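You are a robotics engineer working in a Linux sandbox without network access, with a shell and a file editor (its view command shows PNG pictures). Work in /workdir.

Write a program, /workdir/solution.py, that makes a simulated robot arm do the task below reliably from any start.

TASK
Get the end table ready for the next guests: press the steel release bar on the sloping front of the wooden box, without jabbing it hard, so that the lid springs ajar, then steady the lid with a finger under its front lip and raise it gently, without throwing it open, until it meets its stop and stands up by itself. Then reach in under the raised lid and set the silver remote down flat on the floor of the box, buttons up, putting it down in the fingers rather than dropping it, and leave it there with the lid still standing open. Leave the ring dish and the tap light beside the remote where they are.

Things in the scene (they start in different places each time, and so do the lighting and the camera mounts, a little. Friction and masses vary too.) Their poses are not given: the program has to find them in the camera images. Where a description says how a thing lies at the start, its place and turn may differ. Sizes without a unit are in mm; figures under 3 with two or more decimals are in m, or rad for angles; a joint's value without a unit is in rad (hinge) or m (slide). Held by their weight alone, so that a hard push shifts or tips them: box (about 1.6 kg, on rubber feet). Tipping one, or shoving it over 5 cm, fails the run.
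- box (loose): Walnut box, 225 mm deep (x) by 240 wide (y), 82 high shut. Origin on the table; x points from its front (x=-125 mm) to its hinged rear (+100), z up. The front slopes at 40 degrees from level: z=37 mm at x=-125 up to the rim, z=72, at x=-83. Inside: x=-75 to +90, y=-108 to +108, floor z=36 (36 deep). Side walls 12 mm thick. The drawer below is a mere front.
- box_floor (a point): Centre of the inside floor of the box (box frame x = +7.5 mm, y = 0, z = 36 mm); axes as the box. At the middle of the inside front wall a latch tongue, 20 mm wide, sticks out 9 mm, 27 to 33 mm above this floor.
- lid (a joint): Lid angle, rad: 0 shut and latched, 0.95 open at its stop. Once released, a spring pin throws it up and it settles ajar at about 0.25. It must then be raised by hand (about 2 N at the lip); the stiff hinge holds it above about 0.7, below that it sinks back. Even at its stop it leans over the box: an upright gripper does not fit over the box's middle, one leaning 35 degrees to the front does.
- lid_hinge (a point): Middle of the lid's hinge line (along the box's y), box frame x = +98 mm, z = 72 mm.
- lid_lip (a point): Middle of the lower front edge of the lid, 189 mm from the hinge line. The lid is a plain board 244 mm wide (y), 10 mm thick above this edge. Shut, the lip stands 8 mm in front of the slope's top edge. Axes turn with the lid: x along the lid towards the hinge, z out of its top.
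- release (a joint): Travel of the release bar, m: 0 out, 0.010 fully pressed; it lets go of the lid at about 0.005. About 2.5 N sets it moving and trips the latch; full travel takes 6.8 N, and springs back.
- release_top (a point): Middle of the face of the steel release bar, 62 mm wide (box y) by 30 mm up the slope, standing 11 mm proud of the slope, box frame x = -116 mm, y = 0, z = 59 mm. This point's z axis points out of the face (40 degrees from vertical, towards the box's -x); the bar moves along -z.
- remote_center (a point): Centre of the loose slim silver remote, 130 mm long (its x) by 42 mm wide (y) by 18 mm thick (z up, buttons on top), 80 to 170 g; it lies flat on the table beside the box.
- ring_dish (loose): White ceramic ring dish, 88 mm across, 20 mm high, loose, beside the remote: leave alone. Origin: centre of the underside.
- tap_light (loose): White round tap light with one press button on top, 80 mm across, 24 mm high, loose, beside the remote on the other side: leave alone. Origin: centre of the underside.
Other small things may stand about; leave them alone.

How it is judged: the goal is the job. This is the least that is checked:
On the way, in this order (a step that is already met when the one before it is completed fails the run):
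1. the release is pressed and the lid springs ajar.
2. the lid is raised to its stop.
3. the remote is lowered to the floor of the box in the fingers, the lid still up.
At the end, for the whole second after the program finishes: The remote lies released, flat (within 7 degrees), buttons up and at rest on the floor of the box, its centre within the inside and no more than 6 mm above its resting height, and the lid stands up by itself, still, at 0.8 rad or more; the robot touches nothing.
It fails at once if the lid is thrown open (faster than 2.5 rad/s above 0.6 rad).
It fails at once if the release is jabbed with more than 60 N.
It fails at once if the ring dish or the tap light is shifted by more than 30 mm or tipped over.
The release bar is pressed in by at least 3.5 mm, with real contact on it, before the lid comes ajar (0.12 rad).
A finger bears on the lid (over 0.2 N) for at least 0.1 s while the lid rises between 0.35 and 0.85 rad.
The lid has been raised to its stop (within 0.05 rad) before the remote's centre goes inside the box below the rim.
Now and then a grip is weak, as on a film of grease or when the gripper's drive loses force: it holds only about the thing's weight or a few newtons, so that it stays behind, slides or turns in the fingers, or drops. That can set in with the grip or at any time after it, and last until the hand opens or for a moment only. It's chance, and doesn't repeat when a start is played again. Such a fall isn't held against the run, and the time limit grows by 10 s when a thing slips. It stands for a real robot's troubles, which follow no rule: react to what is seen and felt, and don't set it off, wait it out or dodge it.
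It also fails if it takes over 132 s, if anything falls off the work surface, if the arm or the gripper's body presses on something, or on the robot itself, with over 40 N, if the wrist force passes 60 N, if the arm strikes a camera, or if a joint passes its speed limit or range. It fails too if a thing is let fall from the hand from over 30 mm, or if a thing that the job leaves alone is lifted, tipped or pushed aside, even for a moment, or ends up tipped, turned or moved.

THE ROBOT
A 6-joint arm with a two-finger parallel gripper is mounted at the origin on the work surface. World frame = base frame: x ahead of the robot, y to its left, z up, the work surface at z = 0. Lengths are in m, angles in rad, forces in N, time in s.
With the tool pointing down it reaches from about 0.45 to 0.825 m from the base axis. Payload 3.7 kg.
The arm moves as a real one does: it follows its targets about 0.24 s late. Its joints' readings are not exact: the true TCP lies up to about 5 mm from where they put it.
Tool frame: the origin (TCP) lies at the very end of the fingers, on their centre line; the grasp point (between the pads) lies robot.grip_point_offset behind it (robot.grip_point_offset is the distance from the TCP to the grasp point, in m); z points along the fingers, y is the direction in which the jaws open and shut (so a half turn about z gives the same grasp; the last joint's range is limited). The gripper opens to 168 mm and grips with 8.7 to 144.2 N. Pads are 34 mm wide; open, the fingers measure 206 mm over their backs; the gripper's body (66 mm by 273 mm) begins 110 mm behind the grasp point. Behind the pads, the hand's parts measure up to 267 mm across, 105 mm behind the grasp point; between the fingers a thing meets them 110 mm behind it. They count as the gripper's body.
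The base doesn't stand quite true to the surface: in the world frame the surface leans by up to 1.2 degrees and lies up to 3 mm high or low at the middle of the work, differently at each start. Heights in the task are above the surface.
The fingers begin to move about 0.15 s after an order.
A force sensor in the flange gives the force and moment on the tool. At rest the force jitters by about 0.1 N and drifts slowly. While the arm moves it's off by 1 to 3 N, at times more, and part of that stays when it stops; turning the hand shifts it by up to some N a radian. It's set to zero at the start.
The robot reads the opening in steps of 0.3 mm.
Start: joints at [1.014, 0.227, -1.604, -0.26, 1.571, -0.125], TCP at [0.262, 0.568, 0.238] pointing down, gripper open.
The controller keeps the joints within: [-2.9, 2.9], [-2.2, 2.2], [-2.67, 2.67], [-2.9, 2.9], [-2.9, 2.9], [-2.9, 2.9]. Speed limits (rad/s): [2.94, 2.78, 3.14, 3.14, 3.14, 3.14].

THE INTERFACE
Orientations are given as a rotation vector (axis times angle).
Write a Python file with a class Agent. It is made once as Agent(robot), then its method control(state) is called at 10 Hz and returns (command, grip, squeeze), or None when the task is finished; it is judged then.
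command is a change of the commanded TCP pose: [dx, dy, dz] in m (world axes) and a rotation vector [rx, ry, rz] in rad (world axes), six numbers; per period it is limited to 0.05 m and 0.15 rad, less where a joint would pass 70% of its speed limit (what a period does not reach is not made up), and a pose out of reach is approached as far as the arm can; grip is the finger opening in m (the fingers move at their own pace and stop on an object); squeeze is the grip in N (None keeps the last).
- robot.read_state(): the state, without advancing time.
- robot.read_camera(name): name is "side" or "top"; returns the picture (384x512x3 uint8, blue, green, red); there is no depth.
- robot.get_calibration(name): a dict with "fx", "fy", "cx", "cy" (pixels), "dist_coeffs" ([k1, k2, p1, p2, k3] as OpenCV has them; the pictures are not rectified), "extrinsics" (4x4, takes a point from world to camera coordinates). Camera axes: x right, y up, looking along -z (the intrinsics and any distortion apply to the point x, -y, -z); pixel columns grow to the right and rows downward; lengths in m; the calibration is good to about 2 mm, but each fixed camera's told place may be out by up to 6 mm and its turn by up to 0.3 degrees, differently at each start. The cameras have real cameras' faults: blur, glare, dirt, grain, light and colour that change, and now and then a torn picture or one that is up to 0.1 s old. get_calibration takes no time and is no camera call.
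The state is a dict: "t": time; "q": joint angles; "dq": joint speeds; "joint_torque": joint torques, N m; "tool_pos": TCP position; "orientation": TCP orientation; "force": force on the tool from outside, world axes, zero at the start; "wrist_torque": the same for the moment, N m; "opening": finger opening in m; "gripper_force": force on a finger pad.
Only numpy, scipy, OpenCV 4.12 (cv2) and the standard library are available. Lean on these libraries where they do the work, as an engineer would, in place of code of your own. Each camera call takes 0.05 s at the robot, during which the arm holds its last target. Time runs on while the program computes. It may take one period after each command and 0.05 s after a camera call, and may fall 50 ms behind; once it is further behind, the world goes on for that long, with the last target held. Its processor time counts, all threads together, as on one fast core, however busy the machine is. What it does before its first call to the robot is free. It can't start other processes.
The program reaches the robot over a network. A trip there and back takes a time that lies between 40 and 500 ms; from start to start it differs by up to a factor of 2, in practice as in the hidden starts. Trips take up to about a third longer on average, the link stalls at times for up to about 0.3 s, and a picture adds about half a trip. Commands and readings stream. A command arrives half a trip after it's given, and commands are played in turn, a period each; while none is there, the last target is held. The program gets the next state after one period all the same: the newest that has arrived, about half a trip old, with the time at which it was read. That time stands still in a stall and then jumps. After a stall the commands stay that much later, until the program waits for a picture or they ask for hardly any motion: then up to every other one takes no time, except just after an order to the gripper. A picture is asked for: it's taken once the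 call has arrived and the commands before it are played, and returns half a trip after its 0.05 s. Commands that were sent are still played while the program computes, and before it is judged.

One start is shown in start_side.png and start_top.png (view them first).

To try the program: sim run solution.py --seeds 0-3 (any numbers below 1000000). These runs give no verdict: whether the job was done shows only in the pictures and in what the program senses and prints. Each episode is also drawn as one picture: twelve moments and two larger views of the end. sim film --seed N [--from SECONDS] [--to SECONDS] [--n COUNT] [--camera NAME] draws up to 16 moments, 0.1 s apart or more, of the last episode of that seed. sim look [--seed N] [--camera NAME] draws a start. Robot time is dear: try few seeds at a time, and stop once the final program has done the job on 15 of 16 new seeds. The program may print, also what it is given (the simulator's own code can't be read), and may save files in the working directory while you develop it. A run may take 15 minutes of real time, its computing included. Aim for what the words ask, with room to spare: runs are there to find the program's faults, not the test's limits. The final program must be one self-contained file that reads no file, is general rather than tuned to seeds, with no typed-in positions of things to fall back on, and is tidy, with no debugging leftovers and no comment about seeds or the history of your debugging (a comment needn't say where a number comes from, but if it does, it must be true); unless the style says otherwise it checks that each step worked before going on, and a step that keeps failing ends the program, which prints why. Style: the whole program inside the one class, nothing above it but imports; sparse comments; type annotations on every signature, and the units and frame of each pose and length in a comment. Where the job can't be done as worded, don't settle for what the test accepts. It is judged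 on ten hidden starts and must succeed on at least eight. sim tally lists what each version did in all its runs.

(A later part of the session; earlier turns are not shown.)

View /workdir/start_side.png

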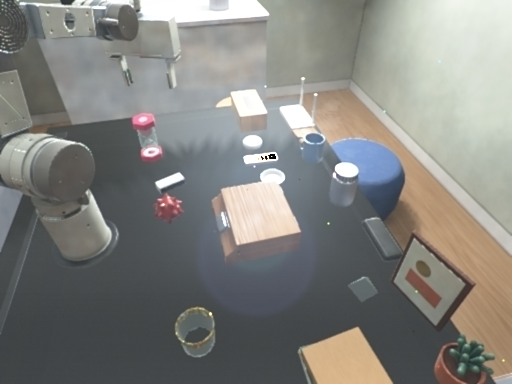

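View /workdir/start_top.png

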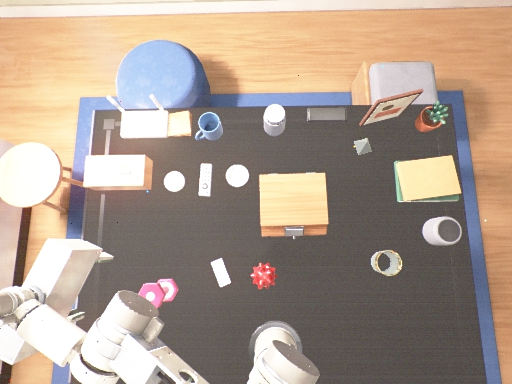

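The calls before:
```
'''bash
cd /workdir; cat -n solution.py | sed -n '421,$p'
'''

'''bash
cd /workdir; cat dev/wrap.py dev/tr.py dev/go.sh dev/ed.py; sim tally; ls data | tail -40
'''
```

```text
   421	    def find_remote(self, near: np.ndarray) -> Steps:
   422	        """Looks for the remote, on the table or in the box, about the world point (m) where it was lost."""
   423	        def guess() -> None:
   424	            parts = self.frames()
   425	            options = [parts["table"] @ at for at in self.remotes_on_table()]
   426	            for y in np.arange(-.08, .081, .02):  # m, box frame
   427	                options += [parts["box"] @ self.pose((x, y, .045), (0, 0, yaw))
   428	                            for x, yaw in itertools.product((-.003, .018), np.arange(-.6, .61, .15))]
   429	                # Its near end may have caught on the front wall.
   430	                options += [parts["box"] @ self.pose((x, y, z), (0, 0, yaw)) @ self.pose(turn=(0, pitch, 0))
   431	                            for x, z, pitch in ((-.025, .066, .31), (-.05, .071, .42)) for yaw in (-.2, 0, .2)]
   432	            options = [at for at in options if np.linalg.norm(at[:2, 3] - near[:2]) < .16] or options
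   433	            self.choose("remote", [np.linalg.inv(parts["table"]) @ at for at in options],
   434	                        lambda at: self.put_remote("table", at, self.FALLEN), 3)
   435	
   436	        if not (yield from self.look("remote", guess)):
   437	            raise self.Failure("the remote cannot be found after it slipped")
   438	        for surface, height in (("table", self.REMOTE_HALF), ("box", self.FLOOR[2] + self.REMOTE_HALF)):
   439	            at = self.remote_in(surface)
   440	            if abs(at[2, 3] - height) < .005 and at[2, 2] > np.cos(.12):
   441	                flat = self.pose((at[0, 3], at[1, 3], height), (0, 0, np.arctan2(at[1, 0], at[0, 0])))
   442	                self.put_remote(surface, flat, self.LYING)
   443	                self.fit(["remote"], 2)
   444	
   445	    def remote_in(self, part: str) -> np.ndarray:
   446	        """The remote's estimated pose in a part's frame."""
   447	        parts = self.frames()
   448	        return np.linalg.inv(parts[part]) @ parts["remote"]
   449	
   450	    def in_box(self, point: np.ndarray) -> bool:
   451	        """Whether a world point (m) is over the box."""
   452	        return bool(np.abs(self.apply(np.linalg.inv(self.frames()["box"]), point)[:2]).max() < .13)
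   453	
   454	    # ---- planning
   455	
   456	    def here(self) -> np.ndarray:
   457	        """Joint angles that the arm has been sent to, corrected for the readings' offsets."""
   458	        return self.target + self.x[self.JOINTS]
   459	
   460	    def line(self, start: np.ndarray, *poses: np.ndarray) -> np.ndarray:
   461	        """Path that takes the hand from the joint angles `start` straight through world poses."""
   462	        path, last = [start], self.links(start)[-1]
   463	        for goal in poses:
   464	            shift = goal[:3, 3] - last[:3, 3]
   465	            turn = Rotation.from_matrix(goal[:3, :3] @ last[:3, :3].T).as_rotvec()
   466	            count = int(max(np.linalg.norm(shift) / .02, np.linalg.norm(turn) / .1)) + 1
   467	            for share in np.arange(1, count + 1) / count:
   468	                between = self.pose(last[:3, 3] + share * shift, share * turn)
   469	                between[:3, :3] = between[:3, :3] @ last[:3, :3]
   470	                path.append(self.joints(between))
   471	            last = goal
   472	        return np.unwrap(path, axis=0)
   473	
   474	    def swing(self, start: np.ndarray, end: np.ndarray) -> np.ndarray:
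   475	        """Path straight between two sets of joint angles, raised wherever the TCP would sag."""
   476	        path = np.linspace(start, end, int(np.abs(end - start).max() / .08) + 2)
   477	        poses = [self.links(q)[-1] for q in path]
   478	        for k, height in enumerate(np.linspace(poses[0][2, 3], poses[-1][2, 3], len(path))):
   479	            if poses[k][2, 3] < height - 1e-6:
   480	                poses[k][2, 3] = height
   481	                path[k] = self.joints(poses[k])
   482	        return path
   483	
   484	    def merit(self, path: np.ndarray, opening: float, held: Optional[np.ndarray] = None,
   485	              contact: bool = False) -> float:
   486	        """Room (m, up to ROOM) that a path leaves to limits and the box, less near clutter; not positive if unsafe.
   487	
   488	        `held` is the remote's pose in the hand frame; with `contact` the fingers may touch the box.
   489	        """
   490	        bend = -path[:, 2]
   491	        room = min(self.ROOM, .25 * min(2.65 - bend.max(), bend.min() - .3, 2.75 - np.abs(path[:, 3]).max(),
   492	                                        1.2 - np.abs(path[:, 4] - np.pi / 2).max(), 2.87 - np.abs(path[:, 5]).max()))
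   493	        parts, cuboids, crowding = self.frames(), self.solids(opening)["hand"], 0.
   494	        to_table = np.linalg.inv(parts["table"])
   495	        board = np.mgrid[-.189:0:10j, -.122:.122:13j, 0:.01:2j].reshape(3, -1).T
   496	        box = np.vstack([self.apply(parts["lid"], board),
   497	                         self.apply(parts["box"], self.edges["box"][:, ::2].reshape(-1, 3))])
   498	        for q in path:
   499	            if room <= 0:
   500	                return room
   501	            _, _, wrist, hand = self.links(q)
   502	            # The wrist's housing has to clear the base column and low things on the table.
   503	            room = min(room, np.hypot(wrist[0, 3], wrist[1, 3]) - .128, (to_table @ wrist)[2, 3] - .145,
   504	                       self.gaps(hand, cuboids[:3] if contact else cuboids, box).min() - .008)
   505	            if held is not None:  # the remote also has to pass over the dish and the light
   506	                room = min(room, self.gaps(hand @ held, [self.REMOTE_BODY], box).min() - .008,
   507	                           self.apply(to_table @ hand @ held, self.edges["remote"])[..., 2].min() - .028)
   508	            crowding = max(crowding, np.maximum(1 - self.gaps(hand, cuboids, self.clutter) / .04, 0).sum())
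   509	        return room * (1 - .7 * crowding / (crowding + 6))
   510	
   511	    @staticmethod
   512	    def gaps(frame: np.ndarray, cuboids: list, points: np.ndarray) -> np.ndarray:
   513	        """Distance (m) of each world point from cuboids given in a frame."""
   514	        local = ((points - frame[:3, 3]) @ frame[:3, :3]).T[:, None]
   515	        low, high = np.array(cuboids).transpose(1, 2, 0)[..., None]
   516	        return np.sqrt((np.maximum(np.maximum(low - local, local - high), 0) ** 2).sum(0).min(0))
   517	
   518	    def raised(self, hand: np.ndarray, height: float, upright: bool) -> np.ndarray:
   519	        """A world pose of the hand brought up to at least `height` (m), and stood upright if asked."""
   520	        position = (hand[0, 3], hand[1, 3], max(hand[2, 3], height))
   521	        if upright:
   522	            return self.pose(position, (0, 0, np.arctan2(hand[0, 1], -hand[1, 1]))) @ self.leaning((0, 0, 0), 0)
   523	        return self.pose(position - hand[:3, 3]) @ hand
   524	
   525	    def travel(self, goal: np.ndarray, opening: float) -> tuple[float, np.ndarray]:
   526	        """Merit and path of the empty hand to a world pose, rising over things where it has to."""
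   527	        start, options = self.here(), []
   528	        ends = self.links(start)[-1], goal
   529	        near = np.linalg.norm(ends[0][:2, 3] - goal[:2, 3]) < .15
   530	        for height, upright in itertools.product((0, .17, .3) if near else (.22, .3, .36), (False, True)):
   531	            up, down = (self.raised(end, height, upright) for end in ends)
   532	            rise, fall = self.line(start, up), self.line(self.joints(goal), down)[::-1]
   533	            path = np.vstack([rise, self.swing(rise[-1], fall[0]), fall])
   534	            options.append((self.merit(path, opening), path))
   535	            if options[-1][0] > .8 * self.ROOM:
   536	                break
   537	        return max(options, key=lambda option: option[0] - 2e-5 * len(option[1]))
   538	
   539	    def doorway(self, along: float) -> list[np.ndarray]:
   540	        """World poses that lead the empty hand out from under the open lid, at `along` (m, box y)."""
   541	        stops = ((.015, .08, .54), (-.018, .105, .38), (-.06, .135, .12), (-.12, .2, 0))  # x, z (m, box frame), lean
   542	        box = self.frames()["box"]
   543	        return [box @ self.leaning((x, along, z), lean) for x, z, lean in stops]
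   544	
   545	    def pressing(self, depth: float, rise: float = 0) -> np.ndarray:
   546	        """World pose of the upright hand, its fingertips' far edge `depth` (m) into the bar, raised by `rise` (m)."""
   547	        inward = np.array([np.sin(self.SLOPE), 0, -np.cos(self.SLOPE)])
   548	        return self.frames()["box"] @ self.leaning(self.BAR + depth * inward + (-self.FINGER_HALF, 0, rise), 0)
   549	
   550	    def lifting(self, style: tuple, angle: float, under: float, gap: float = 0) -> np.ndarray:
   551	        """World pose of the hand with the fingers `under` (m) past the lip of a lid at `angle`, `gap` (m) off it.
   552	
   553	        The style is the place along the lip (m, box y), the lean (rad), and a sideways slant (rad) that saves reach.
   554	        """
   555	        along, lean, slant = style
   556	        lip = self.apply(self.pose(self.HINGE, (0, angle, 0)), (-self.LIP, along, 0))
   557	        tip = (-self.FINGER_HALF - gap, 0, under - self.FINGER_THICK * abs(np.sin(slant)))
   558	        return self.frames()["box"] @ self.leaning(lip, lean) @ self.pose(tip, (slant, 0, 0))
   559	
   560	    def plan_lift(self) -> tuple:
   561	        """The style of lifting that leaves the most room, judged while the lid is still shut."""
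   562	        def merit(style: tuple) -> float:
   563	            poses = [self.lifting(style, .25, -.005, .02), self.lifting(style, .24, .03, .008),
   564	                     self.lifting(style, .6, .025), self.lifting(style, self.LID_STOP, .02),
   565	                     self.lifting(style, self.LID_STOP, .02, .035)]
   566	            return self.merit(self.line(self.joints(poses[0]), *poses[1:])[::2], 0, contact=True)
   567	
   568	        best, choice = 0., None
   569	        slants, leans = np.radians([0, 10, 20, 32]), np.radians([26, 21, 17])
   570	        for slant, lean, along in itertools.product(slants, leans, (.07, -.07, .095, -.095)):
   571	            style, ease = (along, lean, -slant * np.sign(along)), 1 - .6 * slant - (leans[0] - lean) - abs(along)
   572	            if ease * self.ROOM > best and (value := ease * merit(style)) > best:
   573	                best, choice = value, style
   574	        if not choice:
   575	            raise self.Failure("the lid's lip is out of the arm's reach")
   576	        return choice
   577	
   578	    def grasp(self, lean: float, flip: float) -> np.ndarray:
   579	        """Hand pose in the remote's frame, leaning along it, the pads' overlap about its centre."""
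   580	        height = self.TIP_GAP - self.REMOTE_HALF + self.FINGER_HALF * np.sin(lean)
   581	        return self.pose(turn=(0, 0, flip)) @ self.leaning((.019 * np.sin(lean), 0, height), lean)
   582	
   583	    def entry(self, held: np.ndarray, style: tuple) -> list[np.ndarray]:
   584	        """World poses of the hand that bring the remote from beside the box to its floor.
   585	
   586	        `held` is the remote's pose in the hand frame. The style is the sign of the box's y that it
   587	        comes from, where it goes (m, box y), and a dip of its far end (rad) that saves reach.
   588	        """
   589	        side, bay, dip = style
   590	        x, z = -.03 - .06 * dip, .1 + .065 * np.sin(dip)  # m, box frame, as are the stops
   591	        stops = [((x, .2 * side, z), dip), ((x, bay, z), dip), ((-.002, bay, .088), 0),
   592	                 ((self.FLOOR[0], bay, .072), 0), ((self.FLOOR[0], bay, self.FLOOR[2] + self.REMOTE_HALF), 0)]
   593	        box = self.frames()["box"]
   594	        return [box @ self.pose(at, (0, pitch, 0)) @ np.linalg.inv(held) for at, pitch in stops]
   595	
   596	    def plan_entry(self, held: np.ndarray, side: float) -> tuple[float, tuple]:
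   597	        """Merit and style of the best entry from one side."""
   598	        best = (0., (side, .038 * side, 0))
   599	        for dip, bay in itertools.product(np.radians([0, 12, 22, 30]), (.038 * side, -.038 * side)):
   600	            ease = 1 - .3 * dip - .02 * (bay * side < 0)
   601	            if ease * self.ROOM > best[0]:
   602	                poses = self.entry(held, (side, bay, dip))
   603	                merit = ease * self.merit(self.line(self.joints(poses[0]), *poses[1:])[::2], .042, contact=True)
   604	                if merit > best[0]:
   605	                    best = (merit, (side, bay, dip))
   606	        return best
   607	
   608	    def plan_carry(self, lifted: np.ndarray, held: np.ndarray) -> tuple[float, tuple, np.ndarray]:
   609	        """Merit, style of entry and path to the entry, from a world pose of the hand with the remote lifted."""
   610	        box, start = self.frames()["box"], self.joints(lifted)
   611	        side = np.sign(self.apply(np.linalg.inv(box), lifted[:3, 3])[1])
   612	        inside, style = self.plan_entry(held, side)
   613	        poses = self.entry(held, style)
   614	        if self.in_box(lifted[:3, 3]):
   615	            return inside, style, self.line(start, poses[2])
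   616	        options = []
   617	        for extra, wide in ((0, 0), (.045, 0), (0, .08), (.06, .08), (.06, .16), (.2, 0)):  # m higher, m wider
   618	            rise = self.line(start, self.pose((0, 0, extra)) @ lifted)
   619	            detour = self.pose(wide * side * box[:3, 1] + (0, 0, max(extra - .06, 0))) @ poses[0]
   620	            last = self.line(self.joints(detour), poses[0])
   621	            path = np.vstack([rise, self.swing(rise[-1], last[0]), last])
   622	            options.append((self.merit(path, .042, held) * (1 - 2 * extra), path))
   623	            if options[-1][0] > .55 * self.ROOM:
   624	                break
   625	        outside, path = max(options, key=lambda option: option[0])
   626	        return min(inside, outside), style, path
   627	
   628	    def above(self, grasp: np.ndarray, height: float) -> np.ndarray:
   629	        """World pose of the hand `height` (m) off a grasp (a world pose)."""
   630	        if self.in_box(grasp[:3, 3]):
   631	            return self.pose(-height * grasp[:3, 2]) @ grasp
   632	        # Near the base the arm can only rise by also moving outwards, here along the remote.
   633	        reach, along = np.hypot(grasp[0, 3], grasp[1, 3]), np.cross(grasp[:3, 1], self.DOWN)
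   634	        outwards = .5 * (reach < .55) * (along @ grasp[:3, 3]) / reach * along
   635	        return self.pose(height * (outwards - self.DOWN)) @ grasp
   636	
   637	    def lifted(self, grasp: np.ndarray) -> np.ndarray:
   638	        """World pose of the hand once the remote is raised from a grasp; less far under the lid."""
< truncated lines 219-271 >
...  691	        tips = np.array([self.links(q)[-1][:3, 3] for q in path])
   692	        spans = np.maximum(np.linalg.norm(np.diff(tips, axis=0), axis=1) / speed,
   693	                           np.abs(np.diff(path, axis=0)).max(1) / min(1., 8 * speed))
   694	        times = np.concatenate([[0], np.cumsum(spans)])
   695	        ticks = np.arange(-.3, times[-1] + .5, .1)
   696	        smooth = [np.convolve(np.interp(ticks, times, joint), np.ones(5) / 5, "valid") for joint in path.T]
   697	        for q in np.transpose(smooth):
   698	            if alarm and alarm():
   699	                return False
   700	            yield self.step(q)
   701	        return True
   702	
   703	    def move(self, poses: Sequence[np.ndarray], speed: float, alarm: Optional[Callable[[], bool]] = None) -> Steps:
   704	        return (yield from self.follow(self.line(self.here(), *poses), speed, alarm))
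   705	
   706	    def go(self, goal: np.ndarray, what: str) -> Steps:
   707	        merit, path = self.travel(goal, self.grip)
   708	        if merit <= 0:
   709	            raise self.Failure(f"there is no clear way to {what}")
   710	        yield from self.follow(path, .3)
   711	
   712	    def shifted(self, shift: Any) -> np.ndarray:
   713	        """The hand's commanded world pose, moved by a shift (m, world axes)."""
   714	        return self.pose(shift) @ self.links(self.here())[-1]
   715	
   716	    def resting_force(self) -> Steps:
   717	        """Mean force (N, world axes) once the arm has stopped."""
   718	        yield from self.settle()
   719	        readings = []
   720	        for _ in range(3):
   721	            readings.append(self.state["force"])
   722	            yield self.step()
   723	        return np.mean(readings, axis=0)
   724	
   725	    def push_alarm(self, limit: float) -> Callable[[], bool]:
   726	        """Alarm for a change in force of more than `limit` (N) from now."""
   727	        zero = np.array(self.state["force"])
   728	        return lambda: bool(np.linalg.norm(self.state["force"] - zero) > limit)
   729	
   730	    def feel(self, direction: np.ndarray, clear: float, distance: float, force: float) -> Steps:
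   731	        """Creeps up to `distance` (m) along a world direction; says whether `force` (N) resisted.
   732	
   733	        The target stays just ahead of the last reading, the more closely beyond `clear` (m),
   734	        so that late readings cannot drive the stiff arm hard into anything.
   735	        """
   736	        zero = yield from self.resting_force()
   737	        start, origin, sent = self.shifted((0, 0, 0)), np.array(self.state["tool_pos"]), 0.
   738	        for _ in range(int(distance / .0001) + 15):
   739	            gone = (self.state["tool_pos"] - origin) @ direction
   740	            if (zero - self.state["force"]) @ direction > force:
   741	                yield self.step(self.joints(self.pose(gone * direction) @ start))
   742	                return True
   743	            if gone > distance - .0005:
   744	                break
   745	            lead = np.clip(clear - gone, .0013, .003)
   746	            sent = max(sent, min(sent + .0006, gone + lead, distance))
   747	            yield self.step(self.joints(self.pose(sent * direction) @ start))
   748	        return False
   749	
   750	    def set_fingers(self, opening: float) -> Steps:
   751	        """Orders an opening (m) and waits until the fingers reach it or grip something."""
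   752	        closing, self.grip = opening < self.state["opening"], opening
   753	        for _ in range(30):
   754	            yield self.step()
   755	            if abs(self.state["opening"] - opening) < .002 or closing and self.state["gripper_force"] > self.squeeze / 2:
   756	                return
   757	
   758	    # ---- the job
   759	
   760	    def job(self) -> Steps:
   761	        self.survey()
   762	        aside = self.shifted((0, 0, .06))  # out of both cameras' way
   763	        style = self.plan_lift()
   764	        angle = yield from self.press_release()
   765	        yield from self.raise_lid(angle, style)
   766	        for tries_left in (3, 2, 1, 0):
   767	            lay = self.frames()["remote"][:3, 3]
   768	            trouble = yield from self.stow_remote()
   769	            near = self.frames()["remote"][:3, 3]
   770	            yield from self.withdraw()
   771	            if not trouble and (yield from self.look("remote")) and self.stowed():
   772	                break
   773	            yield from self.go(aside, "a place aside")
   774	            yield from self.find_remote(near)
   775	            self.fallen |= np.linalg.norm(self.frames()["remote"][:3, 3] - lay) > .015
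   776	            if not trouble and self.stowed():
   777	                break
   778	            trouble = trouble or "the remote does not lie flat in the box"
   779	            if not tries_left:
   780	                raise self.Failure(trouble)
   781	            print(f"Trying again: {trouble}.")
   782	        if self.x[self.LID] < .85:
   783	            raise self.Failure("the lid has not stayed open")
   784	        print("Done: the remote lies in the box and the lid stands open.")
   785	
   786	    def stowed(self) -> bool:
   787	        at = self.remote_in("box")
   788	        return bool(abs(at[0, 3] - self.FLOOR[0]) < .07 and abs(at[1, 3]) < .1
   789	                    and at[2, 3] < self.FLOOR[2] + self.REMOTE_HALF + .006 and at[2, 2] > np.cos(.1))
   790	
   791	    def dropped(self) -> bool:
   792	        return self.state["opening"] < .034
   793	
   794	    def press_release(self) -> Steps:
   795	        """Feels for the bar and presses it in until the lid is ajar; returns the lid's angle (rad)."""
   796	        yield from self.go(self.pressing(-.012, .03), "the release bar")
   797	        yield from self.look()
   798	        for depth in (.007, .0085, .0095):  # m, from the first touch
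   799	            inward = (self.pressing(1) - self.pressing(0))[:3, 3]
   800	            yield from self.move([self.pressing(-.012), self.pressing(-.005)], .08)
   801	            if (yield from self.feel(inward, .015, .015, 1.8)):
   802	                yield from self.move([self.shifted(depth * inward)], .012, self.push_alarm(12))
   803	                yield from self.settle()
   804	            yield from self.move([self.pressing(-.015), self.pressing(-.015, .03)], .1)
   805	            angle = yield from self.lid_angle()
   806	            if angle > .12:
   807	                return angle
   808	        raise self.Failure("the lid does not come ajar when the bar is pressed")
   809	
   810	    def raise_lid(self, angle: float, style: tuple) -> Steps:
   811	        """Raises the lid from `angle` (rad) to its stop with the shut fingers under its lip."""
   812	        for _ in range(3):
   813	            under = np.interp(angle, (.15, .27), (.014, .034))  # m, as far as the slope below allows
   814	            yield from self.go(self.lifting(style, angle, -.005, .02), "the lid's lip")
   815	            yield from self.move([self.lifting(style, angle, under, .008)], .08)
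   816	            yield from self.settle()
   817	            # The fingers ease outwards on the way, so that friction lifts the lip and does not shove the box.
   818	            angles = np.linspace(min(angle, self.LID_STOP - .03), self.LID_STOP - .03, 12)
   819	            arc = [self.lifting(style, a, under * share) for a, share in zip(angles, np.linspace(1, .65, 12))]
   820	            upwards = arc[-1][:3, 0]
   821	            if (yield from self.move(arc, .045, self.push_alarm(12))):
   822	                yield from self.feel(upwards, .006, .012, 1.5)
   823	            yield from self.move([self.shifted(-.035 * upwards)], .08)
   824	            yield from self.go(self.doorway(style[0])[-1], "the front of the box")
   825	            angle = yield from self.lid_angle()
   826	            if angle > self.LID_STOP - .03:
   827	                return
   828	        raise self.Failure("the lid does not stay up at its stop")
   829	
   830	    def stow_remote(self) -> Steps:
   831	        """One try at setting the remote on the box's floor; returns what went wrong, if anything did."""
   832	        slipped = "the remote slipped out of the fingers"
   833	        choice = self.plan_pick()
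   834	        if not choice and (yield from self.turn_remote()):
   835	            choice = self.plan_pick()
   836	        if not choice:
   837	            return "the remote could not be turned to where it can be taken"
   838	        lean, flip = choice
   839	        if not (yield from self.pick(lean, flip)):
   840	            return "the fingers did not get hold of the remote"
   841	        grasp, held = self.shifted((0, 0, 0)), np.linalg.inv(self.grasp(lean, 0))  # held: hand frame
   842	        from_table = not self.in_box(grasp[:3, 3])
   843	        self.put_remote("hand", held, self.HELD)
   844	        merit, style, path = self.plan_carry(self.lifted(grasp), held)
   845	        if merit <= 0:
   846	            return "there is no clear way to carry the remote to the box"
   847	        if not (yield from self.move([self.lifted(grasp)], .1, self.dropped)):
   848	            return slipped
   849	        if from_table and not (yield from self.still_held(held)):
   850	            yield from self.put_back(grasp)
   851	            return slipped if self.dropped() else "the remote did not stay put in the fingers"
   852	        self.put_remote("hand", held, self.HELD)
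   853	        poses = self.entry(held, style)
   854	        yield from self.follow(np.vstack([self.here(), path[1:]]), .2 if from_table else .05, self.dropped)
   855	        if from_table:
   856	            yield from self.move(poses[:2], .2, self.dropped)
   857	        pushed = self.push_alarm(9)
   858	        if ((yield from self.move(poses[2:4], .05, lambda: pushed() or self.dropped()))
   859	                and (yield from self.lower(poses[4], .006))):
   860	            yield from self.settle()
   861	            if not self.dropped():
   862	                self.put_remote("box", self.remote_in("box"), self.FALLEN)
   863	                return None
   864	        if self.dropped():
   865	            return slipped
   866	        if from_table:
   867	            yield from self.move(poses[2::-1], .08, self.dropped)
   868	            yield from self.follow(path[::-1], .2, self.dropped)
   869	            yield from self.put_back(grasp)
   870	        return "the remote did not reach the floor of the box"
   871	
   872	    def turn_remote(self) -> Steps:
   873	        """Turns the remote on the spot with an upright hand; says whether that worked."""
   874	        flip, turn = self.plan_turn()
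   875	        if not (yield from self.pick(0, flip)):
   876	            return False
   877	        self.remote_pose = self.remote_pose @ self.pose(turn=(0, 0, turn))
   878	        grasp, up = self.shifted((0, 0, 0)), self.pose((0, 0, .012))
   879	        turned = grasp @ self.pose(turn=(0, 0, -turn))
   880	        yield from self.move([up @ grasp], .05)
   881	        yield from self.move([up @ turned], .1)
   882	        if not (yield from self.lower(turned, .003)) or self.dropped():
   883	            return False
   884	        yield from self.withdraw()
   885	        return True
   886	
   887	    def pick(self, lean: float, flip: float) -> Steps:
   888	        """Closes the fingers on the remote; says whether they hold it."""
   889	        def grasp() -> np.ndarray:
   890	            return self.frames()["remote"] @ self.grasp(lean, flip)
   891	
   892	        self.grip = self.PICK_OPENING
   893	        if self.in_box(grasp()[:3, 3]):
   894	            doorway = self.doorway(self.remote_in("box")[1, 3])
   895	            yield from self.go(doorway[-1], "the box")
   896	            yield from self.move([doorway[-2], self.above(grasp(), .045)], .12)
   897	        else:
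   898	            yield from self.go(self.above(grasp(), .045), "the remote")
   899	        yield from self.look()
   900	        # After a fall the fingers may come down on a neighbour, so they feel their way from higher up.
   901	        start = .028 if self.fallen else .007  # m
   902	        yield from self.move([self.above(grasp(), .04), self.pose((0, 0, .028)) @ grasp()], .06)
   903	        if not (yield from self.move([self.pose((0, 0, start)) @ grasp()], .025, self.push_alarm(5))):
   904	            return False
   905	        # Under a remote that lies flat there is a surface to take the fingers' height from.
   906	        beyond = self.TIP_GAP + .008 if self.frames()["remote"][2, 2] > np.cos(.06) else 0  # m
   907	        if (yield from self.feel(self.DOWN, start, start + beyond, 2.5)):
   908	            if self.shifted((0, 0, 0))[2, 3] > grasp()[2, 3] + .008:
   909	                return False
   910	            yield from self.move([self.shifted((0, 0, self.TIP_GAP))], .02)
   911	        yield from self.set_fingers(0)
   912	        return abs(self.state["opening"] - .042) < .005
   913	
   914	    def lower(self, rest: np.ndarray, margin: float) -> Steps:
   915	        """Lowers the remote until it is felt to lie, feeling from `margin` (m) above the world hand pose `rest`."""
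   916	        pushed = self.push_alarm(7)
   917	        if not (yield from self.move([self.pose((0, 0, margin)) @ rest], .03, lambda: pushed() or self.dropped())):
   918	            return not self.dropped()
   919	        return (yield from self.feel(self.DOWN, margin - .001, margin + .008, 4))
   920	
   921	    def put_back(self, grasp: np.ndarray) -> Steps:
   922	        """Sets the lifted remote down again at the world hand pose of its grasp, unless it has fallen."""
   923	        sag = -self.apply(grasp @ self.remote_in("hand"), self.edges["remote"])[..., 2].min()  # m
   924	        firm, self.squeeze = self.squeeze, 9  # so lightly that the table turns it flat
   925	        low = self.pose((0, 0, np.clip(sag + .015, .015, self.LIFT_OFF))) @ grasp
   926	        if (yield from self.move([low], .08, self.dropped)):
   927	            yield from self.lower(grasp, .004)
   928	        self.squeeze = firm
   929	
   930	    def withdraw(self) -> Steps:
   931	        """Opens the fingers, then backs out from the lid or rises from the table."""
   932	        yield from self.set_fingers(self.PICK_OPENING)
   933	        to_box = np.linalg.inv(self.frames()["box"])
   934	        x, y, z = self.apply(to_box, self.shifted((0, 0, 0))[:3, 3])
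   935	        if x < .06 and abs(y) < .24:
   936	            way = [pose for pose in self.doorway(y) if (to_box @ pose)[2, 3] > z + .015]
   937	            yield from self.move([self.shifted((0, 0, .012))] + way, .12)
   938	        else:
   939	            yield from self.move([self.shifted((0, 0, .04))], .12)
```

```text

import pickle as _pk, time as _tm
_Base=Agent
class Agent(_Base):
    def __init__(s,robot):
        s.log=[];s.shots=[];s.ev=[];s.raw={}
        class Rb:
            def __getattr__(_,k): return getattr(robot,k)
            def read_camera(_,n):
                s.raw[n]=robot.read_camera(n); return s.raw[n]
        super().__init__(Rb())
    def say(s,*a):
        m=f"[{s.state['t']:5.1f}] "+' '.join(str(x) for x in a); print(m); s.ev.append(m)
    def control(s,st):
        try: c=super().control(st)
        except Exception:
            import traceback; print(traceback.format_exc()); c=None
        s.log.append((st,s.target.copy(),s.grip))
        if c is None:
            b=s.x[s.BOX]; name=f"/workdir/data/run_{s.calibration['top']['extrinsics'][0,3]*1e5:.0f}.pkl"; print(name)
            _pk.dump((s.calibration,s.log,s.shots,s.ev),open(name,'wb'))
        return c
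    def fit(s,names,reach):
        pre=(s.x.copy(),s.cov.copy(),s.remote_on,s.remote_pose.copy())
        r=super().fit(names,reach); F=s.frames()
        s.shots.append((dict(s.raw),s.state,s.x.copy(),s.remote_on,s.remote_pose.copy(),pre))
        P=np.linalg.inv(F[s.remote_on])@F['remote']
        s.say('fit',' '.join(f'{k[0]}{v*100:.0f}' for k,v in r.items()),'box',(s.x[s.BOX]*1e3).round(0),f'lid {s.x[s.LID]:.3f}','tcp',((F['hand'][:3,3]-s.state['tool_pos'])*1e3).round(1),s.remote_on,(P[:3,3]*1e3).round(0),(s.x[s.REMOTE]*[1e3,1e3,1e3,57,57,57]).round(1))
        return r
    def feel(s,d,c,dist,f):
        p=s.links(s.target)[-1][:3,3]; r=yield from super().feel(d,c,dist,f); s.say('feel',r,f'{(s.state["tool_pos"]-p)@d*1e3:.1f} expected {c*1e3:.1f}'); return r
    def choose(s,part,options,put,reach,favour=1):
        if favour>1:
            sc=[]
            for o in options:
                put(o);F=s.frames(); sc.append(sum(s.best_shift(*s.scan(n,part,F)[2:],reach)[1] for n in s.CAMERA))
            s.say('hold',np.round(sc,1))
        return super().choose(part,options,put,reach,favour)
    def plan_lift(s):
        r=super().plan_lift(); s.say('lift',np.round(r,2)); return r
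    def plan_pick(s,*a):
        r=super().plan_pick(*a); s.say('pick',r and np.round(r,2)); return r
    def follow(s,*a,**k):
        r=yield from super().follow(*a,**k)
        if not r: s.say('ALARM',s.state['opening'],np.round(s.state['force'],1))
        return r
import sys,pickle,numpy as np
sys.path[:0]=['.','dev']
from off import Fake
from solution import Agent
np.set_printoptions(precision=1,suppress=True,linewidth=220,floatmode='fixed',sign=' ')
cal,log,shots,ev=pickle.load(open(f'data/run_{sys.argv[1]}.pkl','rb'))
a=Agent(Fake(cal,None))
for r in sys.argv[2:]:
  t0,t1,k=(list(map(float,r.split(':')))+[1])[:3]
  for st,tg,g in log[::int(k)]:
    if t0<=st['t']<=t1:
        T=a.links(tg)[-1]
        print(f"{st['t']:5.2f}",st['tool_pos']*1e3,(T[:3,3]-st['tool_pos'])*1e3,'F',st['force'],'M',st['wrist_torque']*10,f"{st['opening']*1e3:.1f} {st['gripper_force']:.1f} dq {np.abs(st['dq']).max():.3f}")
  print()
cd /workdir; cat solution.py dev/wrap.py $2 > dev/run.py; sim run dev/run.py --seeds $1
import re
def method(name,new,path='/workdir/solution.py'):
    s=open(path).read()
    m=re.search(r'^(    @staticmethod\n)?    def '+name+r'\(.*?(?=^    def |^    @|^    # ----|\Z)',s,re.S|re.M)
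    s=s[:m.start()]+(new.strip('\n')+'\n\n' if new else '')+s[m.end():]
    open(path,'w').write(s.rstrip('\n')+'\n')
def sub(a,b,path='/workdir/solution.py'):
    s=open(path).read(); assert s.count(a)==1,(s.count(a),a); open(path,'w').write(s.replace(a,b))
version 1, dev/probe1.py: 1 runs, on seeds 0; peak wrist force 1 N, highest fall 0 mm, largest shift of a thing to be left alone 0 mm
version 2, dev/cap.py: 20 runs, on seeds 0-19; peak wrist force 0 N, highest fall 0 mm, largest shift of a thing to be left alone 0 mm
version 3, dev/run.py: 1 runs, on seeds 0; peak wrist force 40 N, highest fall 0 mm, largest shift of a thing to be left alone 0 mm
version 4, dev/run.py: 4 runs, on seeds 1-4; peak wrist force 11 N, highest fall 0 mm, largest shift of a thing to be left alone 0 mm
version 5, dev/run.py: 4 runs, on seeds 4-7; peak wrist force 25 N, highest fall 0 mm, largest shift of a thing to be left alone 0 mm
version 6, dev/run.py: 1 runs, on seeds 8; peak wrist force 21 N, highest fall 58 mm, largest shift of a thing to be left alone 0 mm
version 7, dev/run.py: 1 runs, on seeds 9; peak wrist force 24 N, highest fall 32 mm, largest shift of a thing to be left alone 0 mm
version 8, dev/run.py: 1 runs, on seeds 10; peak wrist force 15 N, highest fall 15 mm, largest shift of a thing to be left alone 0 mm
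version 9, dev/cap.py: 32 runs, on seeds 20-51; peak wrist force 0 N, highest fall 0 mm, largest shift of a thing to be left alone 0 mm
version 10, dev/run.py: 4 runs, on seeds 26,35-36,44; peak wrist force 60 N, highest fall 0 mm, largest shift of a thing to be left alone 0 mm
The program as it stands hasn't run.
cap34.pkl
cap35.pkl
cap36.pkl
cap37.pkl
cap38.pkl
cap39.pkl
cap4.pkl
cap40.pkl
cap41.pkl
cap42.pkl
cap43.pkl
cap44.pkl
cap45.pkl
cap46.pkl
cap47.pkl
cap48.pkl
cap49.pkl
cap5.pkl
cap50.pkl
cap51.pkl
cap6.pkl
cap7.pkl
cap8.pkl
cap9.pkl
poses.pkl
probe1.pkl
run_-333.pkl
run_-758.pkl
run_1823.pkl
run_2113.pkl
run_2219.pkl
run_2590.pkl
run_2737.pkl
run_2761.pkl
run_3724.pkl
run_3751.pkl
run_3932.pkl
run_4078.pkl
run_494.pkl
run_608.pkl
```

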